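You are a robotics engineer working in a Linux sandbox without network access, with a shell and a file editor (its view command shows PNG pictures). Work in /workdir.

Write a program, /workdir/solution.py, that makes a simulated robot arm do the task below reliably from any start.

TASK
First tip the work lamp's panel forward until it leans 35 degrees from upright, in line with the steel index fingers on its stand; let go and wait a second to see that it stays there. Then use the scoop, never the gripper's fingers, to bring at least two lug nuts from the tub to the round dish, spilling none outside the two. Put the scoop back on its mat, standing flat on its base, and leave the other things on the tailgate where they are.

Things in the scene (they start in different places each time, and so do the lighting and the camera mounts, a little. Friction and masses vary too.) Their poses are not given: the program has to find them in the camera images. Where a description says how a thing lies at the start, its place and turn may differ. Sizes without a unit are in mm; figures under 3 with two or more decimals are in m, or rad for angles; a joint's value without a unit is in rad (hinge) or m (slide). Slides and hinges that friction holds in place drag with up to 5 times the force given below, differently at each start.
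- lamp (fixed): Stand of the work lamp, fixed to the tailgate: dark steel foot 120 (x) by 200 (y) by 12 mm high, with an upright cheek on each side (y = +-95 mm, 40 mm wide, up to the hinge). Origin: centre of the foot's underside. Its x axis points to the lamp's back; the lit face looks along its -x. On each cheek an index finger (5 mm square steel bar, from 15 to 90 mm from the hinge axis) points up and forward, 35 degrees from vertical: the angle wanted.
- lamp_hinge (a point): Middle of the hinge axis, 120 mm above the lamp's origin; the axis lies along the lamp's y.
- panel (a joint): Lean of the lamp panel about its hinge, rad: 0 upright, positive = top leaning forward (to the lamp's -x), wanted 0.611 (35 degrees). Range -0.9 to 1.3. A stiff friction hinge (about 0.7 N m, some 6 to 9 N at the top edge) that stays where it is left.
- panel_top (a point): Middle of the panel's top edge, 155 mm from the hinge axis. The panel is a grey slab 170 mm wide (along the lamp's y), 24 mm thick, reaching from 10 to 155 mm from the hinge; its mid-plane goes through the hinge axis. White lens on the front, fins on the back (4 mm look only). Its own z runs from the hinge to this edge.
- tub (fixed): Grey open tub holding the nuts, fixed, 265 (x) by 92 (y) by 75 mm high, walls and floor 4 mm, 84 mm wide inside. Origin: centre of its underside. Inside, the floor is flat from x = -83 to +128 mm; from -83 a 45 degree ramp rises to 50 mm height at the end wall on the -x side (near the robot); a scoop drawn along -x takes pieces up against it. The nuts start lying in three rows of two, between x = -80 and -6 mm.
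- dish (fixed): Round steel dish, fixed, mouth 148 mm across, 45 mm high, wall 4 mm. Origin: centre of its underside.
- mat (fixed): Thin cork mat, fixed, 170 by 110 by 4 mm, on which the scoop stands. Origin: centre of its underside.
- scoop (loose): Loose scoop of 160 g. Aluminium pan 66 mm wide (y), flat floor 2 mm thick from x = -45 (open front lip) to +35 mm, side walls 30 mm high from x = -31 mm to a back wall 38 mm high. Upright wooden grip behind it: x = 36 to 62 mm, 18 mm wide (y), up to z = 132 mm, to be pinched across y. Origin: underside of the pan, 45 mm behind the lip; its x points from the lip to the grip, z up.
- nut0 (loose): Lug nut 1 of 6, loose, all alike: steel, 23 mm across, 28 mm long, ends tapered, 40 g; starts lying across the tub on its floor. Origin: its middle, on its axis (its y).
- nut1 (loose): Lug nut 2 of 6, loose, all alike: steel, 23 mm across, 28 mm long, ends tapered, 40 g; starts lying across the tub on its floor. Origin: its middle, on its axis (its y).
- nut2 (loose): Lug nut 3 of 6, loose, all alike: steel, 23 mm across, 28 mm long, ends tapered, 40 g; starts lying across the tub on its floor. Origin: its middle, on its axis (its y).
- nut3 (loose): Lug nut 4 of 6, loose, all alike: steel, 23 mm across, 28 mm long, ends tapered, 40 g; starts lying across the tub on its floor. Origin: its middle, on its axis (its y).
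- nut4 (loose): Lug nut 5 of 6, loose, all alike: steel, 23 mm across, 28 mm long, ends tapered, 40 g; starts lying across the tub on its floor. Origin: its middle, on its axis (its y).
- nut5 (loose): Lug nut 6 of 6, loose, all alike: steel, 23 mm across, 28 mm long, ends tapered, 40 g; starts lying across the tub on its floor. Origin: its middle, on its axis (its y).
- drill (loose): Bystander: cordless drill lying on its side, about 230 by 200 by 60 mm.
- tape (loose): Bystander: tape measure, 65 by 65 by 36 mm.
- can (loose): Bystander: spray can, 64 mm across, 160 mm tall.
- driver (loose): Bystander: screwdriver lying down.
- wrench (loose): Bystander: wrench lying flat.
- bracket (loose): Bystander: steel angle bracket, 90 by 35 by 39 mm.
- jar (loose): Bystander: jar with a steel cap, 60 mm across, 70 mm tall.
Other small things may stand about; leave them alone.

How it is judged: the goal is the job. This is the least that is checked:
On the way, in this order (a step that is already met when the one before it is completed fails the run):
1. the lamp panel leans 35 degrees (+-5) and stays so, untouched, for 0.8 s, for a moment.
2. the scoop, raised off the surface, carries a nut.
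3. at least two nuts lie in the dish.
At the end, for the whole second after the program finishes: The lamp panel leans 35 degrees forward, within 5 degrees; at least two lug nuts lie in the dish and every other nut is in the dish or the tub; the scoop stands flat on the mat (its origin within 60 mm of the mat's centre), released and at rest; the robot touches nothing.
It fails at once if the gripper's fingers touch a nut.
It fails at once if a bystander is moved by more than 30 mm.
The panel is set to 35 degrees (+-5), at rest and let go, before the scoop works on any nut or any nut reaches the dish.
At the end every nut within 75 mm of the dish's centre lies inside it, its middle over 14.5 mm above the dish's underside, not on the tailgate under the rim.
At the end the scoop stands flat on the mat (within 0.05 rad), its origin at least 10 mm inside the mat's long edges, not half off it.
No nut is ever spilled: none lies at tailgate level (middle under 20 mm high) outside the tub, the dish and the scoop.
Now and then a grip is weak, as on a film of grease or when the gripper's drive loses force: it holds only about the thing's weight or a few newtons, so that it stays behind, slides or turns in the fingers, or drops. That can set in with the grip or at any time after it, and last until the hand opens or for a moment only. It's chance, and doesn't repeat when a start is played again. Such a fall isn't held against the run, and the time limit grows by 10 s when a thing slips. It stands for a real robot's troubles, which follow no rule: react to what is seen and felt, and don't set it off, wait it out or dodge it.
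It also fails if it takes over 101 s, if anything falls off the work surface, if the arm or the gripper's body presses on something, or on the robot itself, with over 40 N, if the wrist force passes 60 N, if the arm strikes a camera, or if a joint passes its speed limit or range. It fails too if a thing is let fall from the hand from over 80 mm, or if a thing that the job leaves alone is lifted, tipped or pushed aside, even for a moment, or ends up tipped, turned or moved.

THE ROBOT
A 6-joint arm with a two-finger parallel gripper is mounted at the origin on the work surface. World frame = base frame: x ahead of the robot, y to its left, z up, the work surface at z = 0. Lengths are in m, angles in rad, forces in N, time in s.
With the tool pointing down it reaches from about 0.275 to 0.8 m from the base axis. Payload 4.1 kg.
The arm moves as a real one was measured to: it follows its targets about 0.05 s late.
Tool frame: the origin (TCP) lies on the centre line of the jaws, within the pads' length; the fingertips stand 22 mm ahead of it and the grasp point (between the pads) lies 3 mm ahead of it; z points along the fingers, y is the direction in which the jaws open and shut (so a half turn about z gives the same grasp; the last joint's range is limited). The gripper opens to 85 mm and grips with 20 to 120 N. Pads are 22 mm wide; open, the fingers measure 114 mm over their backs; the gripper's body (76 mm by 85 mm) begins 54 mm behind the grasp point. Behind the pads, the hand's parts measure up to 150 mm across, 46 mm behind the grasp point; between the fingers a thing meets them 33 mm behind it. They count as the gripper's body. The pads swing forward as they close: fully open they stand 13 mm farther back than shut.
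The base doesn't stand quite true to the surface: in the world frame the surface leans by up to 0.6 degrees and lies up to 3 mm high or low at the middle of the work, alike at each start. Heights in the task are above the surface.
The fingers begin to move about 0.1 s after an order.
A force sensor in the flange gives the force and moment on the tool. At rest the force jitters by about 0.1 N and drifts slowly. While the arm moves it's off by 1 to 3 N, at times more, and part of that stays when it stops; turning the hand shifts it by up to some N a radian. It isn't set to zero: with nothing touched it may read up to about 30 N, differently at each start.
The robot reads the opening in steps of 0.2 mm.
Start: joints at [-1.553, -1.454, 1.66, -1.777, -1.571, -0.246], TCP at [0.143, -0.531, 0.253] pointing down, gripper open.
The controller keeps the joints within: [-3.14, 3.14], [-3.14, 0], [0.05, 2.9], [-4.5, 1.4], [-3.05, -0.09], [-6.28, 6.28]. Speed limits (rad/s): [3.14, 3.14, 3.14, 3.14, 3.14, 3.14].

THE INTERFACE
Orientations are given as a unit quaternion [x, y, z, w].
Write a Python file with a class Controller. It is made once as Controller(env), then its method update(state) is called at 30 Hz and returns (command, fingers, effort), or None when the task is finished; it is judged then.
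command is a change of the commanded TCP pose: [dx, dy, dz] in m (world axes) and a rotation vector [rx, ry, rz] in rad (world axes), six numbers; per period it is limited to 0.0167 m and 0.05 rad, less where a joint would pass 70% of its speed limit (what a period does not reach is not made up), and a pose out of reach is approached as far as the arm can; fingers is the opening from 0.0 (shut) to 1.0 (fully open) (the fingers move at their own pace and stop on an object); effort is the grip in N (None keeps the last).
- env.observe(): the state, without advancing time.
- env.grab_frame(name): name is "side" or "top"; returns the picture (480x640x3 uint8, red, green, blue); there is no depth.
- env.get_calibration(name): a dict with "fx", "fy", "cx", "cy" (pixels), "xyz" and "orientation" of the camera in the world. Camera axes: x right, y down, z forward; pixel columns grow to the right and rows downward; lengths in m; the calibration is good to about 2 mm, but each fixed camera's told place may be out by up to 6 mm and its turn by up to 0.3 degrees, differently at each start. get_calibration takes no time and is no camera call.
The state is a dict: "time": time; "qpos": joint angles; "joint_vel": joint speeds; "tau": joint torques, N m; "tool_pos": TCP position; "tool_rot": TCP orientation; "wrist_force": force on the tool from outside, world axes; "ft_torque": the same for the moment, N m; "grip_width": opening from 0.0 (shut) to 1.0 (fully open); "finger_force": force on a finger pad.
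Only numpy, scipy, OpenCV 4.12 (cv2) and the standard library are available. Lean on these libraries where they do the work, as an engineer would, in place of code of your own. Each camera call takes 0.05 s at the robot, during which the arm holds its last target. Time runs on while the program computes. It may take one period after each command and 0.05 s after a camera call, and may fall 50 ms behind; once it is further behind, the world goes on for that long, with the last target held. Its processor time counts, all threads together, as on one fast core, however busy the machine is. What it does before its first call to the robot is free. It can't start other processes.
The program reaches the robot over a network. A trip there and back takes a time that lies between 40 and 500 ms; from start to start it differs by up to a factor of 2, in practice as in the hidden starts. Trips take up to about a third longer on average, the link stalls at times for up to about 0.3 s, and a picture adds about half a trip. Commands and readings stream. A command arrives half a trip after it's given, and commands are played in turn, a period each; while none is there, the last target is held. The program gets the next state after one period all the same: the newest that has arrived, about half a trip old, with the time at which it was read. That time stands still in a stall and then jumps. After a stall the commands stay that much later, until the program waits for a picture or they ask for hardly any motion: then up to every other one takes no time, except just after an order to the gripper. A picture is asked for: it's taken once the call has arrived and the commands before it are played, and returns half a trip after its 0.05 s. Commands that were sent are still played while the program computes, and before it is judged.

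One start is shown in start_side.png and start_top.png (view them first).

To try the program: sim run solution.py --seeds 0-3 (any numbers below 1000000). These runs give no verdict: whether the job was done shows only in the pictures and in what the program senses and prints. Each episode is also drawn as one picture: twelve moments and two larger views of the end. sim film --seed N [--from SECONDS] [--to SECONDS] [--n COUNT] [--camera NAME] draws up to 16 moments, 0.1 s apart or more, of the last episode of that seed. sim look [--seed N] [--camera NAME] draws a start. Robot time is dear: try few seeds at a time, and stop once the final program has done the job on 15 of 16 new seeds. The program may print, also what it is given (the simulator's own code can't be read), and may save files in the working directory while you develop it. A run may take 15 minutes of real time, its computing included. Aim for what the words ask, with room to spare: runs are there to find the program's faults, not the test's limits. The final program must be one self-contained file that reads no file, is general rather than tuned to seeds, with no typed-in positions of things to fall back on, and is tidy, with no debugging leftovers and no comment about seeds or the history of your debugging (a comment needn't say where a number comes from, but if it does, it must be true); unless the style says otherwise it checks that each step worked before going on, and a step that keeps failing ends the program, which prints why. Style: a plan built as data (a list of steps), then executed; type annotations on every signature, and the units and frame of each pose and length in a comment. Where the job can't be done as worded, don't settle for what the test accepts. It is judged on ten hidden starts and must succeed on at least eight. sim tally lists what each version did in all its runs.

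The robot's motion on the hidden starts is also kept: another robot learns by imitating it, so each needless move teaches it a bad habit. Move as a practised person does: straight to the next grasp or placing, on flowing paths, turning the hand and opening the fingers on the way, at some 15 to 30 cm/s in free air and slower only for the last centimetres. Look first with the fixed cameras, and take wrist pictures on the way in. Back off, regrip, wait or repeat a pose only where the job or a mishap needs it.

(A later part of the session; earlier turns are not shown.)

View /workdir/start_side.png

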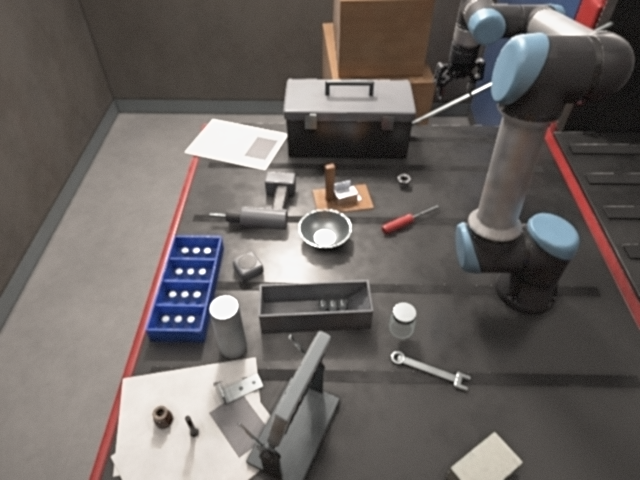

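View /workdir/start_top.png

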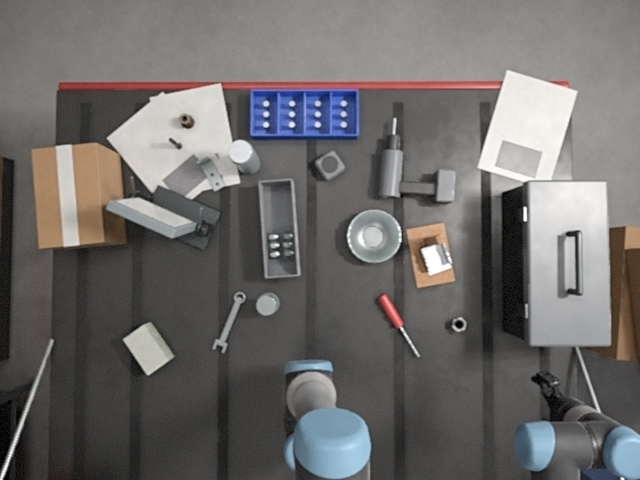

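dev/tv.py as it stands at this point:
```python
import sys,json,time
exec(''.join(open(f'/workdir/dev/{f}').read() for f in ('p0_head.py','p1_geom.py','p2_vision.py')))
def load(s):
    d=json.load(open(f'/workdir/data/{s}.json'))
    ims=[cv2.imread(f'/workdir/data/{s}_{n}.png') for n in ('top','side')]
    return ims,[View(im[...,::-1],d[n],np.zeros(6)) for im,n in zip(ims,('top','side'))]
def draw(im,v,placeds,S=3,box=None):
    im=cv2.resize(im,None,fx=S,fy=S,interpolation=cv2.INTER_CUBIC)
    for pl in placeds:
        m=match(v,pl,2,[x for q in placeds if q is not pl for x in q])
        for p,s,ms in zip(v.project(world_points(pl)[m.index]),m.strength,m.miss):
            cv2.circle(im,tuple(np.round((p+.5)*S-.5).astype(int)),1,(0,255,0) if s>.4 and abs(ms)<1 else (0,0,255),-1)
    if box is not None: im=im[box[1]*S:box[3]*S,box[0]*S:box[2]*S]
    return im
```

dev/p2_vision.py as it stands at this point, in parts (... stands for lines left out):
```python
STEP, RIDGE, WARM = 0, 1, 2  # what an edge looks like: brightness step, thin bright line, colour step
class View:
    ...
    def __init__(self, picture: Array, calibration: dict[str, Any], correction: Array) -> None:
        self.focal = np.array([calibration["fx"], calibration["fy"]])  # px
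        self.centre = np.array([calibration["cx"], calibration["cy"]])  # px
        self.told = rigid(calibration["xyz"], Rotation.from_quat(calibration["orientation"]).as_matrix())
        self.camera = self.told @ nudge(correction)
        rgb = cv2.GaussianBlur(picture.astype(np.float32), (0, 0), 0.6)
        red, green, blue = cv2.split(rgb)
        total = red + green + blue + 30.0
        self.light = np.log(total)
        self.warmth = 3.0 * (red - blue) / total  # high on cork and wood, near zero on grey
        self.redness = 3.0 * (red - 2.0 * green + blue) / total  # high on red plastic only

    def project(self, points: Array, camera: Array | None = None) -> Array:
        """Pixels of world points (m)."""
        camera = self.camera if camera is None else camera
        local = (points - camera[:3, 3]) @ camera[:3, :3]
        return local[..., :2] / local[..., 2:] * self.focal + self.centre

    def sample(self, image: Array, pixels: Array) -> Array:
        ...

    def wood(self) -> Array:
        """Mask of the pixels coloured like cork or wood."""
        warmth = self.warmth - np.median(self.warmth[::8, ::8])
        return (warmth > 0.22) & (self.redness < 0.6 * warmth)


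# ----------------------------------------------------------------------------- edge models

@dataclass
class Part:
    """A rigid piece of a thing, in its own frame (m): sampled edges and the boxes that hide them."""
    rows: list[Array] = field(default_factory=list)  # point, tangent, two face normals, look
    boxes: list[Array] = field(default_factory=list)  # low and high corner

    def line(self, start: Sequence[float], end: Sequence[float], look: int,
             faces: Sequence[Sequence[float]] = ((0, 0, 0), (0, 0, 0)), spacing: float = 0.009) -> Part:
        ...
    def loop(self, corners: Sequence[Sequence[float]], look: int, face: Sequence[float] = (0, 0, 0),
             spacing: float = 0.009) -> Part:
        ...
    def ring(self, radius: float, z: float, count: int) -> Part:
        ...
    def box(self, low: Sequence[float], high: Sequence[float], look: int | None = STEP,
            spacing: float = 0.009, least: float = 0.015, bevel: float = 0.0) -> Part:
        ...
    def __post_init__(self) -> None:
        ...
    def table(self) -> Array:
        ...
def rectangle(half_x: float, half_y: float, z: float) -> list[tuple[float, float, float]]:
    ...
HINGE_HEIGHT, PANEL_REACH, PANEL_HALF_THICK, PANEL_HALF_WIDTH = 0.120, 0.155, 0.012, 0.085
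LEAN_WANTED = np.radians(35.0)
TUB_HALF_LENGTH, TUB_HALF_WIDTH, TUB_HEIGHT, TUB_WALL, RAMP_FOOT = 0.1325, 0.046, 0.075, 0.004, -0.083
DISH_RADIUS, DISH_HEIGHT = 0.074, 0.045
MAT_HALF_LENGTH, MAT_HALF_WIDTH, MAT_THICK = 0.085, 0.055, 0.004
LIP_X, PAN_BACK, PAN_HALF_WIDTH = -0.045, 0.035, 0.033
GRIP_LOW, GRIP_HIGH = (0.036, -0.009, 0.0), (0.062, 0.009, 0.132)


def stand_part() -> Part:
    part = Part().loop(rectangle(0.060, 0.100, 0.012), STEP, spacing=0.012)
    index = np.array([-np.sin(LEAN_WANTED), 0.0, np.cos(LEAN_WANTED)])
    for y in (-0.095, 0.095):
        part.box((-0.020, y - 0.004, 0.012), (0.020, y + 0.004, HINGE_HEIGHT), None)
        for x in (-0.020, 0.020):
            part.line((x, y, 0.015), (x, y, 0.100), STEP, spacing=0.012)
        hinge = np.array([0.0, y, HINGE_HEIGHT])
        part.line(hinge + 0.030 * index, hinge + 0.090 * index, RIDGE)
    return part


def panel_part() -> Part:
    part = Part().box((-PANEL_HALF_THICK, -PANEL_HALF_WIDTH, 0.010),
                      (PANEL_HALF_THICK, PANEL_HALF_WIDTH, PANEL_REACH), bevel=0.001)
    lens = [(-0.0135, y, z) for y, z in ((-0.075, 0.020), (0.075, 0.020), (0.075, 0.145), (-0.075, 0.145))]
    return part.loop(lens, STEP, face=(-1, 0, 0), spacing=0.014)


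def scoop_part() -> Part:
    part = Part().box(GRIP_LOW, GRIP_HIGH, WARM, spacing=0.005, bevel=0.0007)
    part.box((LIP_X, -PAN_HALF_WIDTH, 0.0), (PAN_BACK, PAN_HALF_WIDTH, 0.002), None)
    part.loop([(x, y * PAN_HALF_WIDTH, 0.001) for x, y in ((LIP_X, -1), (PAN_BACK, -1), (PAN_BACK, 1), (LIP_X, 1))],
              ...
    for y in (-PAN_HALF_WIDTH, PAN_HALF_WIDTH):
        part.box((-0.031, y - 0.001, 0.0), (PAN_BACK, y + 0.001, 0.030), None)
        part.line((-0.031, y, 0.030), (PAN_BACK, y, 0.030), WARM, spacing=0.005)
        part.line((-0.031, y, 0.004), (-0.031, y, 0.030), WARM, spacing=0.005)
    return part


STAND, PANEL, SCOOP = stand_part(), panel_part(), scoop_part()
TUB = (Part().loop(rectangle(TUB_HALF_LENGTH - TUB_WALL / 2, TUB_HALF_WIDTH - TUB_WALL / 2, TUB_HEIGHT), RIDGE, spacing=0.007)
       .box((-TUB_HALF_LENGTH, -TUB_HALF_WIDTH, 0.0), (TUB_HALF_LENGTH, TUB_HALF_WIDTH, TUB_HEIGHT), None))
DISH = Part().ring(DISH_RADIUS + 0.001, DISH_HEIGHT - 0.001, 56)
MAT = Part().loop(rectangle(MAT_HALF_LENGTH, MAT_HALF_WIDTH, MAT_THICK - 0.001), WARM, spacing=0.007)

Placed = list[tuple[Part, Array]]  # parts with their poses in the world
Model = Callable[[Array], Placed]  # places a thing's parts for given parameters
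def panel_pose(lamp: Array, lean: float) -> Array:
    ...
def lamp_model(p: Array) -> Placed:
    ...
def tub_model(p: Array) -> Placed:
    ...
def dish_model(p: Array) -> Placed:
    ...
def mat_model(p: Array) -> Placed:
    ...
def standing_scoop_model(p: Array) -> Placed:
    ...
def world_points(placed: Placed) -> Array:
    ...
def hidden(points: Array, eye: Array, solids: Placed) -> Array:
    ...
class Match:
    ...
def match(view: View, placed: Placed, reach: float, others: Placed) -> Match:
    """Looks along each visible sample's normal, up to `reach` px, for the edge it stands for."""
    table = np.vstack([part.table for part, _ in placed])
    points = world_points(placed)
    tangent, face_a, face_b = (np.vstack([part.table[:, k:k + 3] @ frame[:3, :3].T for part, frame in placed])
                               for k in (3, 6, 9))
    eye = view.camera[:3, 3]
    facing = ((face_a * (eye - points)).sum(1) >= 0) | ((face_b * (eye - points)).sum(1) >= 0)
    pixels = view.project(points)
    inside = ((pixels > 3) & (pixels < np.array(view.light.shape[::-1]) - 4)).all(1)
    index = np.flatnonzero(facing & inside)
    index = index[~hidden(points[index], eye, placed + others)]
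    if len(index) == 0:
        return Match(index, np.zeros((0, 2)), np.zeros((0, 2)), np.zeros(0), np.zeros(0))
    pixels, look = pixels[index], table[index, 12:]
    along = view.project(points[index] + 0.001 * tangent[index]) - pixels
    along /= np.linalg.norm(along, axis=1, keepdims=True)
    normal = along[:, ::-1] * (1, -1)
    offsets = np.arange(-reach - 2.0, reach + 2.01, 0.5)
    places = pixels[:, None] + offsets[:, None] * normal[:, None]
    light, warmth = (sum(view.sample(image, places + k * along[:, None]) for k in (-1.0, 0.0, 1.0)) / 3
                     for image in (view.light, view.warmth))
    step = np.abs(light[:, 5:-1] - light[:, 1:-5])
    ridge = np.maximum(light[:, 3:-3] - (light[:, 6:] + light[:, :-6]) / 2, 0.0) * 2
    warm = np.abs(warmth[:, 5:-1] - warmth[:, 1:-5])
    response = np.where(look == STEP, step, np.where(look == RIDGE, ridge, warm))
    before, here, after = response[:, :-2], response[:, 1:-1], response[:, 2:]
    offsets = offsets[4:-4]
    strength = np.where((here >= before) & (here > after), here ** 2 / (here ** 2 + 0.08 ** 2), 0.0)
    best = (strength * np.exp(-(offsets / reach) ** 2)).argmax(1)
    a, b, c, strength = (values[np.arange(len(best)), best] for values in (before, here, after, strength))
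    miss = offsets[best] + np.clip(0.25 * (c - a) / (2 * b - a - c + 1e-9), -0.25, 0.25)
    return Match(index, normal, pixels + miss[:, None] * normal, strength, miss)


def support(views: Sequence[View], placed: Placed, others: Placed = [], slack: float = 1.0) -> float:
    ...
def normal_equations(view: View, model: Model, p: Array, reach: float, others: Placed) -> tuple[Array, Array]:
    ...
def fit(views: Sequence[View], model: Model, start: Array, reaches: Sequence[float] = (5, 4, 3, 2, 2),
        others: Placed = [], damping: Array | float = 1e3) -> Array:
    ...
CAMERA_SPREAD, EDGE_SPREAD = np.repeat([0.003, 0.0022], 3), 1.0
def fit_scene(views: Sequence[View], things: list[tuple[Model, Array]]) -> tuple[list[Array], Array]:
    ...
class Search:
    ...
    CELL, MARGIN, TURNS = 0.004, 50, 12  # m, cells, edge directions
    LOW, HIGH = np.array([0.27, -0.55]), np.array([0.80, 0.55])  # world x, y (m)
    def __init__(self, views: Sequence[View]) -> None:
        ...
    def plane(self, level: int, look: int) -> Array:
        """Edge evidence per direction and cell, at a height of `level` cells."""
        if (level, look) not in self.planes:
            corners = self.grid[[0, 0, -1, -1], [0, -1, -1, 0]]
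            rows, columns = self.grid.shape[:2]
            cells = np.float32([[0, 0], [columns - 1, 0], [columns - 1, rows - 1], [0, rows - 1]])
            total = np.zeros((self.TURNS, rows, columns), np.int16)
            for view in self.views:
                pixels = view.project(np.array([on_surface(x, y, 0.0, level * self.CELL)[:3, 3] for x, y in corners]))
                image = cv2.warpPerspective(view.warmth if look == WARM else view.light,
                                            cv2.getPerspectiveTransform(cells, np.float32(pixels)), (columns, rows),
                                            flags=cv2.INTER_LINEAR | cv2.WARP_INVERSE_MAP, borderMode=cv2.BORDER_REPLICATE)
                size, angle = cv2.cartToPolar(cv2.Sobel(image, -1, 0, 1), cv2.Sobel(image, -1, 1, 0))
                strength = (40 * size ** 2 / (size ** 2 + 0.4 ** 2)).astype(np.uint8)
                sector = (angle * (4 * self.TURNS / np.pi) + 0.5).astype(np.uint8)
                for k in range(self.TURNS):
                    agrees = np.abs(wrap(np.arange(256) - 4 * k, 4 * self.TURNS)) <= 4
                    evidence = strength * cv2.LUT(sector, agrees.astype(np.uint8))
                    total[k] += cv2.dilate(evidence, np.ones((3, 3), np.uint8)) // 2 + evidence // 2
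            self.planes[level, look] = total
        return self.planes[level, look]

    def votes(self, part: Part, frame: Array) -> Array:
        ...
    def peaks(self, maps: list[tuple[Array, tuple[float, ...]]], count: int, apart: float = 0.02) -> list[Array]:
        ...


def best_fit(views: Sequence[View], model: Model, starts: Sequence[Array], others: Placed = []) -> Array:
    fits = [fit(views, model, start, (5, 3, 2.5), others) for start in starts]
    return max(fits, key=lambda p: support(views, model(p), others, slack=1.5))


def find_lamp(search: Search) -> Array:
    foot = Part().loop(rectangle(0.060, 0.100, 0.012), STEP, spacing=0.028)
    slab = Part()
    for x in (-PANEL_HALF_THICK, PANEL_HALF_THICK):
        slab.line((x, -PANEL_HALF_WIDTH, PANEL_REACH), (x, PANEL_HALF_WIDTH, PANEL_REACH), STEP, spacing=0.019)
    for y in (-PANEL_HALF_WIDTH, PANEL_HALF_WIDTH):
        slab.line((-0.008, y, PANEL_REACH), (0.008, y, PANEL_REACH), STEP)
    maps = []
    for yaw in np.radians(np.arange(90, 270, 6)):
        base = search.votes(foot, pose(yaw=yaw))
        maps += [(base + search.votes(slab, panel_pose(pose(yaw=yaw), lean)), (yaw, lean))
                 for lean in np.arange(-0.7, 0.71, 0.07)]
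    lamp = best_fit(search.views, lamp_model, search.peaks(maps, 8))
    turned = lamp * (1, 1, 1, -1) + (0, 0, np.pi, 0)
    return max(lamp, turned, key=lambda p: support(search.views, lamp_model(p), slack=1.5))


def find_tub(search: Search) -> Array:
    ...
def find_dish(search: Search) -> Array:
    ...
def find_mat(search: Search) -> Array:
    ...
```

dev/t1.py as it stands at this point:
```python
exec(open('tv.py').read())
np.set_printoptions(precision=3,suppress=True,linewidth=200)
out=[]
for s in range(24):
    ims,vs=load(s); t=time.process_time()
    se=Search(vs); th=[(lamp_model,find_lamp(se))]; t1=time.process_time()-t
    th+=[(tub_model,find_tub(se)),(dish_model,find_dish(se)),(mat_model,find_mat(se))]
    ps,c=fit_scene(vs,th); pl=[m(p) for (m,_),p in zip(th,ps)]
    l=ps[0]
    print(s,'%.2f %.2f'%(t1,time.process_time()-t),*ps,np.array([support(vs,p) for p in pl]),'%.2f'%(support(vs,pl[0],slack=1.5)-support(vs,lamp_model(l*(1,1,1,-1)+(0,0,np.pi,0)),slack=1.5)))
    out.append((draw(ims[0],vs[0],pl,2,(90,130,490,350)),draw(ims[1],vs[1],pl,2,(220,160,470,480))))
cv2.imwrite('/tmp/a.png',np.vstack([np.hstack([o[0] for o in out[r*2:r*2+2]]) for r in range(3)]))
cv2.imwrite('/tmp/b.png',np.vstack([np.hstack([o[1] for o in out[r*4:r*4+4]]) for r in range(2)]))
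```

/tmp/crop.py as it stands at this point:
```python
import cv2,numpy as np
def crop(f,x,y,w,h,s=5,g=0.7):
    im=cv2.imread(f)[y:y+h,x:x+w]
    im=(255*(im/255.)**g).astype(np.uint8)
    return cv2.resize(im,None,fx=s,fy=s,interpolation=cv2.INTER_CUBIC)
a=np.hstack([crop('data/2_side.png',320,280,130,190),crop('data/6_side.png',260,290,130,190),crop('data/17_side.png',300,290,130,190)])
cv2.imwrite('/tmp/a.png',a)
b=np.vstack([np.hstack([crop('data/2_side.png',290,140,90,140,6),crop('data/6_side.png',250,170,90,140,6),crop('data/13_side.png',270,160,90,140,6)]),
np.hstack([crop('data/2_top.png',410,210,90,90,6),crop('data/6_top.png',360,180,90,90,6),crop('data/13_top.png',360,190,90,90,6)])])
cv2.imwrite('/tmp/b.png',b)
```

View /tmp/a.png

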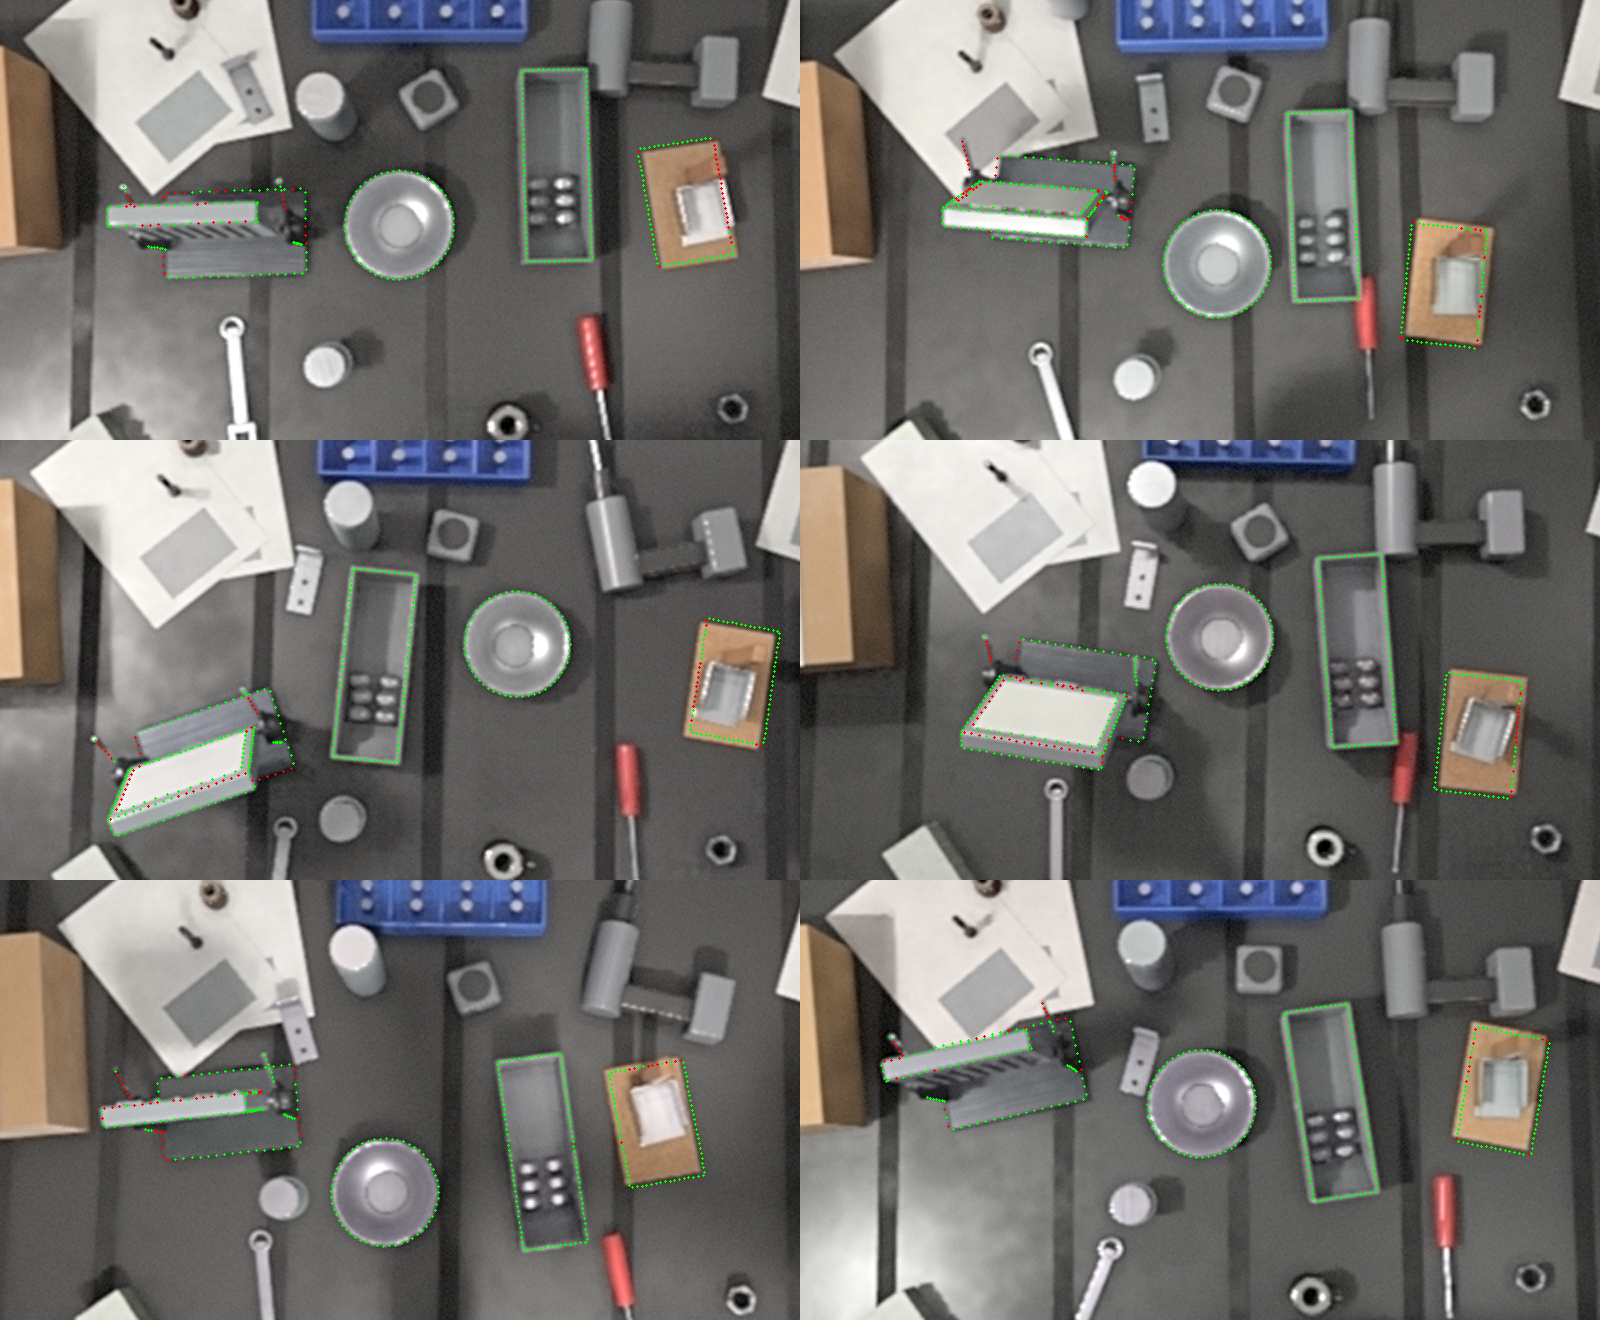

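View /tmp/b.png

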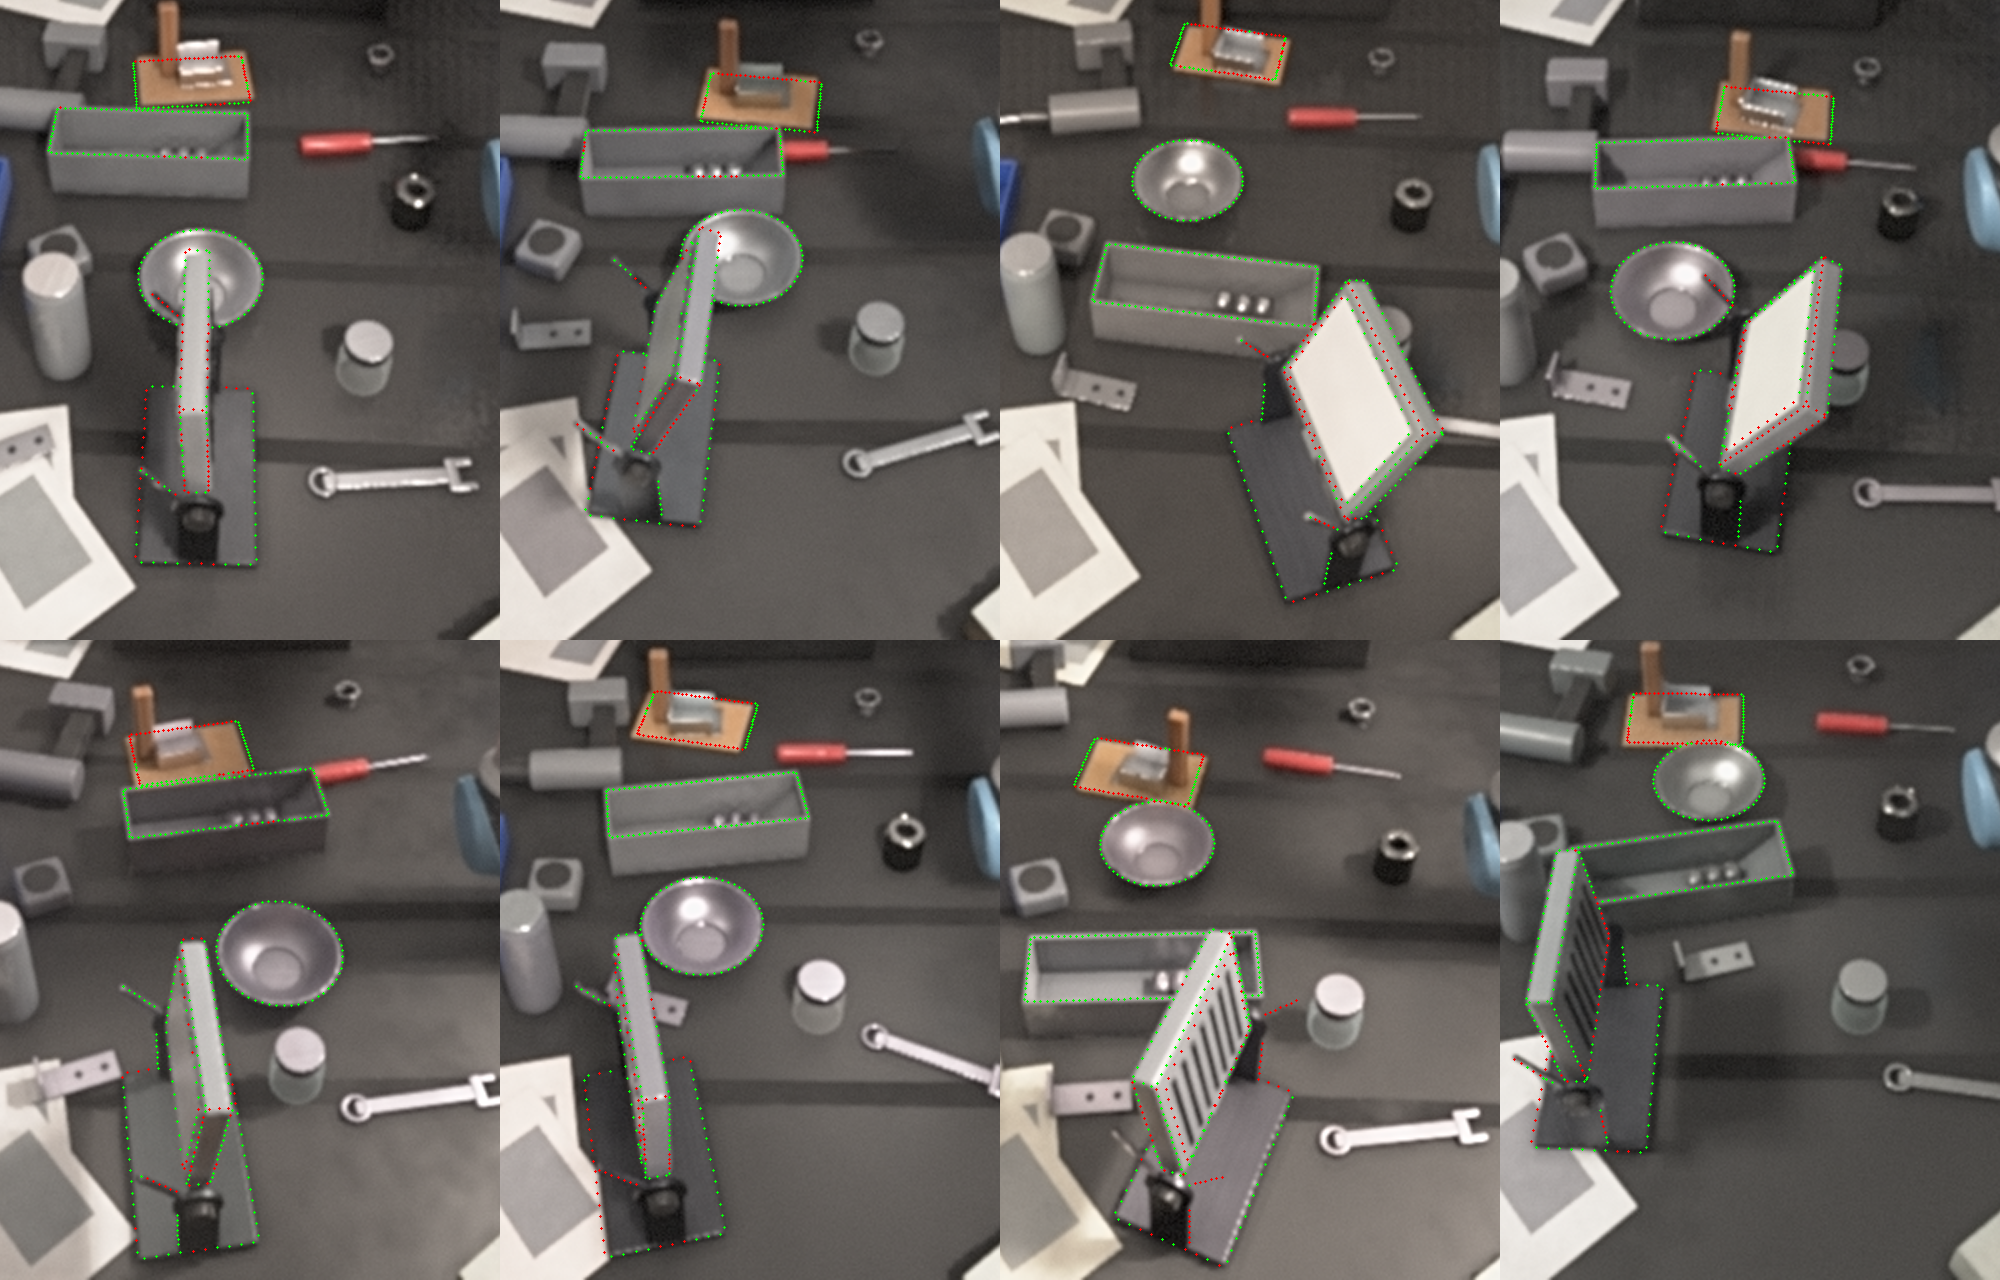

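```bash
cd /workdir/dev; python3 - <<'E'
s=open('p2_vision.py').read()
a=s.index("        rgb = cv2.Gauss"); b=s.index("    def project")
s=s[:a]+'''        rgb = cv2.GaussianBlur(picture.astype(np.float32), (0, 0), 0.6)
        grey = np.median(rgb[::8, ::8] / (rgb[::8, ::8].mean(-1, keepdims=True) + 1.0), axis=(0, 1))
        red, green, blue = (channel / level for channel, level in zip(cv2.split(rgb), grey))
        self.light = (red + green + blue) / 3.0 + 10.0
        self.warmth = red - blue  # high on cork and wood, near zero on grey
        self.redness = red - 2.0 * green + blue  # high on red plastic only

'''+s[b:]
a=s.index("        warmth = self.warmth - np.med"); b=s.index("\n\n# ----------------------------------------------------------------------------- edge models")
s=s[:a]+"        return (self.warmth > 0.22 * self.light) & (self.redness < 0.6 * self.warmth)\n"+s[b:]
s=s.replace("np.where(look == RIDGE, ridge, warm))","np.where(look == RIDGE, ridge, warm)) / light.mean(1, keepdims=True)")
s=s.replace("view.warmth if look == WARM else view.light,","view.warmth / view.light if look == WARM else np.log(view.light),")
s=s.replace('''    lamp = best_fit(search.views, lamp_model, search.peaks(maps, 8))
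    turned = lamp * (1, 1, 1, -1) + (0, 0, np.pi, 0)
    return max(lamp, turned, key=lambda p: support(search.views, lamp_model(p), slack=1.5))
''','''    lamp = best_fit(search.views, lamp_model, search.peaks(maps, 8, apart=0.04))
    turned = lamp * (1, 1, 1, -1) + (0, 0, -np.pi, 0)
    return max(lamp, turned, key=lambda p: facing_evidence(search.views, p))
''')
s=s.replace('''def find_lamp(''','''def facing_evidence(views: Sequence[View], lamp: Array) -> float:
    """How well the fins show on the panel's back and the index fingers at its front."""
    (_, stand), (_, panel) = lamp_model(lamp)
    back = apply(panel, [[(0.014, y, z) for y in np.linspace(-0.06, 0.06, 60)] for z in (0.06, 0.08, 0.10)])
    evidence = 0.0
    for view in views:
        sight = view.camera[:3, 3] - back[1, 30]
        if sight @ panel[:3, 0] > 0.08 * np.linalg.norm(sight):
            profile = view.sample(view.light, view.project(back)).mean(0)
            evidence += 10 * np.std(profile - gaussian_filter1d(profile, 4)) / profile.mean()
    return evidence + support(views, [(INDEX_FINGERS, stand)], [(PANEL, panel)], slack=1.5)


def find_lamp(''')
a=s.index("def stand_part"); b=s.index("def panel_part")
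s=s[:a]+'''def stand_part() -> Part:
    part = Part().loop(rectangle(0.060, 0.100, 0.012), STEP, spacing=0.012)
    for y in (-0.095, 0.095):
        part.box((-0.019, y - 0.003, 0.012), (0.019, y + 0.003, HINGE_HEIGHT), None)
        for x in (-0.020, 0.020):
            part.line((x, y, 0.015), (x, y, 0.100), STEP, spacing=0.012)
    return part


def index_part() -> Part:
    part, direction = Part(), np.array([-np.sin(LEAN_WANTED), 0.0, np.cos(LEAN_WANTED)])
    for y in (-0.095, 0.095):
        hinge = np.array([0.0, y, HINGE_HEIGHT])
        part.line(hinge + 0.035 * direction, hinge + 0.090 * direction, RIDGE)
    return part


'''+s[b:]
s=s.replace("STAND, PANEL, SCOOP = stand_part(), ","STAND, INDEX_FINGERS, PANEL, SCOOP = stand_part(), index_part(), ")
s=s.replace("ridge = np.maximum(light[:, 3:-3] - (light[:, 6:] + light[:, :-6]) / 2, 0.0) * 2","ridge = np.maximum(2 * light[:, 3:-3] - light[:, 6:] - light[:, :-6], 0.0)")
open('p2_vision.py','w').write(s)
s=open('t1.py').read()
s=s.replace("'%.2f'%(support(vs,pl[0],slack=1.5)-support(vs,lamp_model(l*(1,1,1,-1)+(0,0,np.pi,0)),slack=1.5))","'%.2f %.2f'%(facing_evidence(vs,l),facing_evidence(vs,l*(1,1,1,-1)+(0,0,np.pi,0)))")
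s=s.replace("    out.append","    C.append(c.ravel()); P.append([list(p) for p in ps]); out.append").replace("out=[]","out=[];C=[];P=[]")
s+="print(np.mean(C,0)*1e3,np.std(C,0)*1e3); json.dump(P,open('P.json','w'))\n"
open('t1.py','w').write(s)
E
OPENBLAS_NUM_THREADS=1 python3 t1.py
```

View /tmp/b.png

```text
0 0.56 0.77 [0.521 0.284 3.169 0.043] [ 0.609 -0.163  0.015] [0.531 0.051] [ 0.56  -0.362  0.147] [0.654 0.889 0.904 0.501] 1.20 0.13
1 0.44 0.68 [ 0.577  0.265  3.038 -0.35 ] [ 0.557 -0.107  0.018] [0.481 0.041] [ 0.451 -0.292 -0.138] [0.665 0.858 0.884 0.583] 0.49 0.13
2 0.45 0.70 [ 0.414  0.318  3.484 -0.408] [ 0.535  0.089 -0.082] [ 0.571 -0.111] [ 0.518 -0.427 -0.155] [0.677 0.934 0.924 0.486] 0.38 0.08
3 0.43 0.66 [ 0.47   0.256  3.01  -0.52 ] [ 0.534 -0.134  0.094] [0.55  0.057] [ 0.424 -0.327 -0.075] [0.653 0.874 0.944 0.582] 0.55 0.20
4 0.44 0.65 [ 0.526  0.325  3.261 -0.113] [ 0.474 -0.123  0.145] [0.414 0.095] [ 0.524 -0.288  0.189] [0.679 0.867 0.928 0.569] 0.61 0.15
5 0.42 0.68 [ 0.572  0.325  3.356 -0.034] [ 0.522 -0.126  0.137] [0.524 0.051] [ 0.548 -0.38  -0.195] [0.707 0.918 0.927 0.558] 1.56 0.19
6 0.42 0.67 [0.497 0.312 2.768 0.181] [0.575 0.124 0.072] [ 0.574 -0.096] [ 0.606 -0.27  -0.173] [0.644 0.882 0.878 0.541] 3.01 0.09
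7 0.47 0.73 [0.626 0.254 3.097 0.116] [0.544 0.021 0.174] [ 0.51  -0.149] [ 0.552 -0.309 -0.026] [0.691 0.868 0.881 0.533] 3.26 0.15
8 0.51 0.78 [0.472 0.367 3.65  0.1  ] [ 0.493  0.126 -0.16 ] [ 0.58 -0.07] [ 0.522 -0.397 -0.095] [0.645 0.941 0.908 0.518] 2.85 0.27
9 0.37 0.61 [ 0.627  0.315  2.895 -0.044] [ 0.498  0.1   -0.189] [ 0.553 -0.17 ] [ 0.531 -0.32  -0.092] [0.666 0.876 0.867 0.441] 1.27 0.10
10 0.43 0.68 [ 0.534  0.264  2.543 -0.19 ] [ 0.564 -0.209 -0.032] [ 0.529 -0.01 ] [ 0.518 -0.387 -0.132] [0.665 0.804 0.923 0.523] 0.58 0.11
11 0.40 0.68 [ 0.453  0.268 -0.155  0.475] [0.542 0.059 0.181] [ 0.55  -0.261] [ 0.407 -0.433  0.073] [0.669 0.926 0.945 0.509] 0.21 0.73
12 0.49 0.87 [ 0.574  0.272  3.098 -0.14 ] [ 0.59  -0.048  0.188] [0.446 0.093] [ 0.449 -0.346 -0.014] [0.596 0.895 0.918 0.618] 0.64 0.09
13 0.53 0.77 [0.378 0.35  3.157 0.07 ] [ 0.632  0.142 -0.058] [ 0.545 -0.115] [ 0.557 -0.262 -0.044] [0.625 0.869 0.873 0.54 ] 0.24 0.05
14 0.49 0.75 [ 0.578  0.38   3.539 -0.086] [ 0.482  0.123 -0.011] [ 0.51  -0.185] [ 0.473 -0.371 -0.102] [0.655 0.937 0.941 0.518] 0.93 0.33
15 0.47 0.73 [ 0.602  0.335  2.618 -0.146] [ 0.493  0.091 -0.017] [ 0.552 -0.077] [ 0.479 -0.36  -0.039] [0.641 0.934 0.918 0.613] 1.18 0.19
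16 0.47 0.73 [ 0.545  0.299  2.886 -0.411] [ 0.607  0.021 -0.168] [ 0.444 -0.11 ] [ 0.398 -0.333  0.038] [0.665 0.918 0.874 0.584] 0.45 0.20
17 0.46 0.72 [ 0.441  0.344  3.19  -0.4  ] [ 0.493 -0.016  0.094] [ 0.392 -0.19 ] [ 0.517 -0.302  0.045] [0.594 0.913 0.882 0.516] 0.48 0.11
18 0.48 0.73 [0.377 0.372 2.709 0.171] [ 0.558  0.137 -0.01 ] [ 0.462 -0.056] [ 0.428 -0.331  0.097] [0.731 0.943 0.892 0.615] 1.66 0.04
19 0.47 0.72 [ 0.558  0.386  3.209 -0.352] [ 0.526 -0.06  -0.075] [ 0.459 -0.204] [ 0.571 -0.332 -0.027] [0.673 0.925 0.882 0.555] 0.27 0.09
20 0.48 0.74 [ 0.489  0.35   3.241 -0.272] [0.589 0.028 0.079] [ 0.452 -0.174] [ 0.401 -0.41   0.116] [0.753 0.945 0.929 0.547] 0.70 0.32
21 0.47 0.73 [ 0.397  0.303  3.285 -0.511] [ 0.557 -0.214  0.077] [0.576 0.109] [ 0.476 -0.409  0.118] [0.628 0.861 0.841 0.566] 0.37 0.17
22 0.44 0.71 [ 0.479  0.393  3.002 -0.228] [ 0.544  0.094 -0.18 ] [ 0.585 -0.108] [ 0.517 -0.428 -0.031] [0.687 0.91  0.93  0.574] 0.57 0.13
23 0.49 0.73 [ 0.518  0.363  2.894 -0.02 ] [0.499 0.088 0.2  ] [ 0.538 -0.06 ] [ 0.54  -0.362 -0.139] [0.685 0.953 0.929 0.521] 0.62 0.20
[-0.835  0.056 -1.161  0.274 -1.241 -0.563 -0.116 -1.958 -0.8   -1.171  0.498  0.305] [1.26  1.442 1.793 1.202 0.808 1.55  1.38  1.746 1.55  1.414 1.317 1.327]
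```

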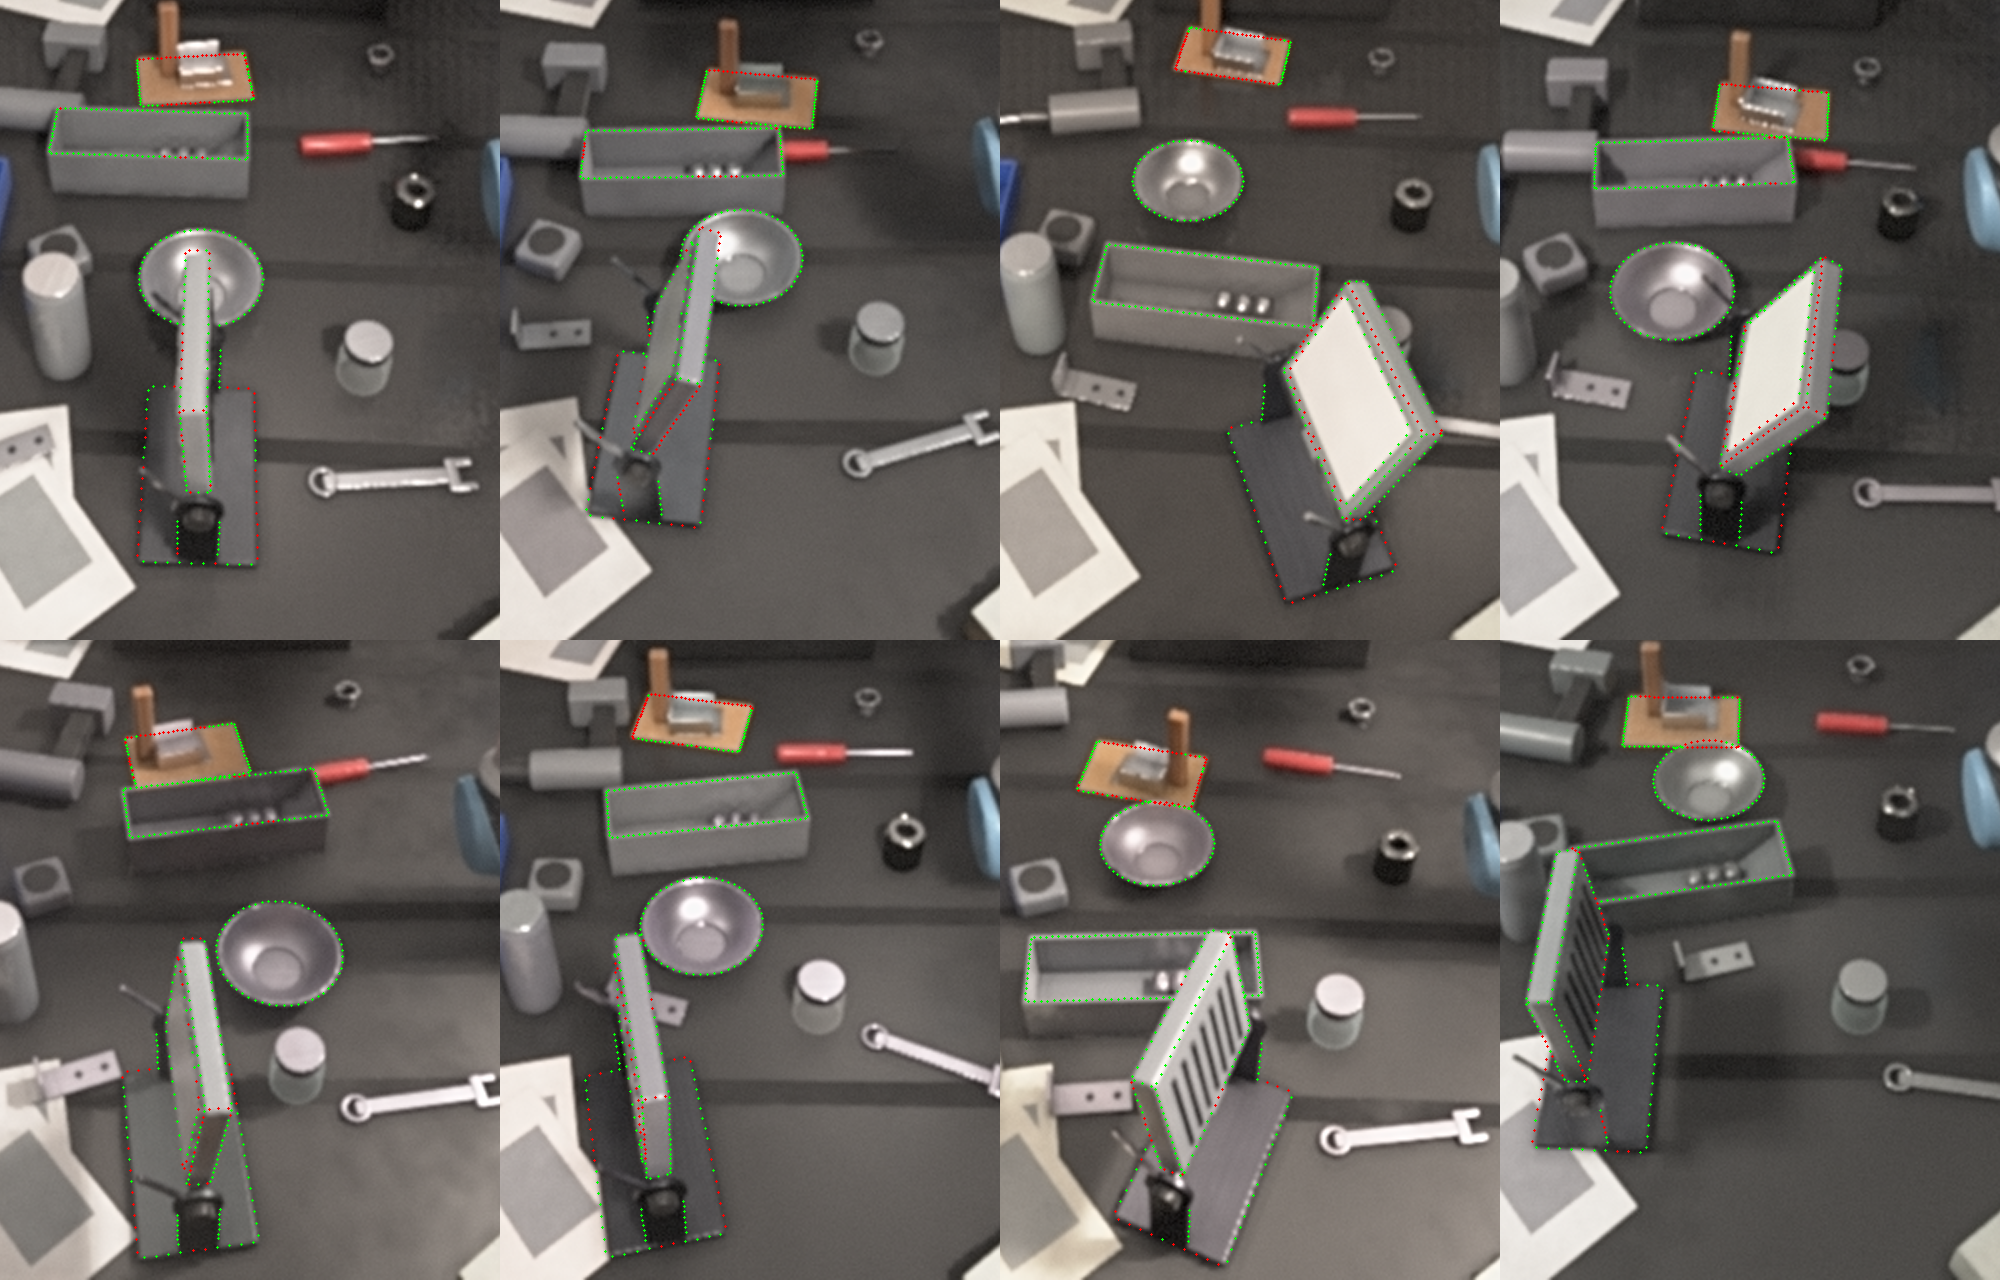

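```bash
cd /workdir/dev; cat > t2.py <<'E'
exec(open('tv.py').read())
acc={}
def add(k,im,v,T,fn,rng):
    a,b=np.meshgrid(np.arange(*rng[0],0.0005),np.arange(*rng[1],0.0005))
    acc.setdefault(k,[]).append(v.sample(im,v.project(apply(T,fn(a,b)))).astype(float))
for s in range(24):
    if s==11: continue
    ims,vs=load(s)
    se=Search(vs); th=[(lamp_model,find_lamp(se)),(tub_model,find_tub(se)),(dish_model,find_dish(se)),(mat_model,find_mat(se))]
    ps,c=fit_scene(vs,th); pl=[m(p) for (m,_),p in zip(th,ps)]
    R=((-.11,.11),(-.11,.11))
    for k in (0,1):
        add(('mat',k),ims[k],vs[k],pl[3][0][1],lambda a,b:np.dstack([a,b,0*a+.004]),R)
        add(('dish',k),ims[k],vs[k],pl[2][0][1],lambda a,b:np.dstack([a,b,0*a+.045]),R)
        add(('foot',k),ims[k],vs[k],pl[0][0][1],lambda a,b:np.dstack([a,b,0*a+.012]),R)
        T=pl[0][1][1]; si=vs[k].camera[:3,3]-apply(T,[0,0,.08]); d=si@T[:3,0]/np.linalg.norm(si)
        if d<-.25: add(('front',k),ims[k],vs[k],T,lambda a,b:np.dstack([0*a-.012,a,b+.08]),R)
rows=[]
for k in (0,1):
    r=[]
    for n,(hx,hy,oy) in dict(mat=(85,55,0),dish=(74,74,0),foot=(60,100,0),front=(85,72.5,2.5)).items():
        im=np.mean(acc[n,k],0); im=np.clip(im*(2 if n=='foot' else 1.2),0,255).astype(np.uint8).copy()
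        for x in np.arange(-hx,hx+1,5):
            for y in (-hy,hy): cv2.circle(im,(int(220+2*x),int(220+2*(y+oy))),1,(0,0,255),-1)
        for y in np.arange(-hy,hy+1,5):
            for x in (-hx,hx): cv2.circle(im,(int(220+2*x),int(220+2*(y+oy))),1,(0,0,255),-1)
        r.append(im)
    rows.append(np.hstack(r))
cv2.imwrite('/tmp/a.png',np.vstack(rows))
m=np.mean(acc['mat',0],0); print(np.round(m[150:170].mean(0)[20:80:3])) 
E
python3 t2.py
```

View /tmp/a.png

```text
[[ 93.  95.  97.]
 [ 92.  95.  97.]
 [ 91.  94.  96.]
 [ 90.  93.  96.]
 [ 87.  91.  96.]
 [ 83.  89.  95.]
 [ 78.  85.  94.]
 [ 73.  83.  95.]
 [ 74.  87. 102.]
 [ 84. 101. 119.]
 [100. 119. 141.]
 [115. 138. 163.]
 [124. 149. 178.]
 [125. 153. 184.]
 [123. 153. 186.]
 [120. 152. 186.]
 [118. 151. 186.]
 [117. 150. 186.]
 [116. 150. 186.]
 [116. 149. 186.]]
```

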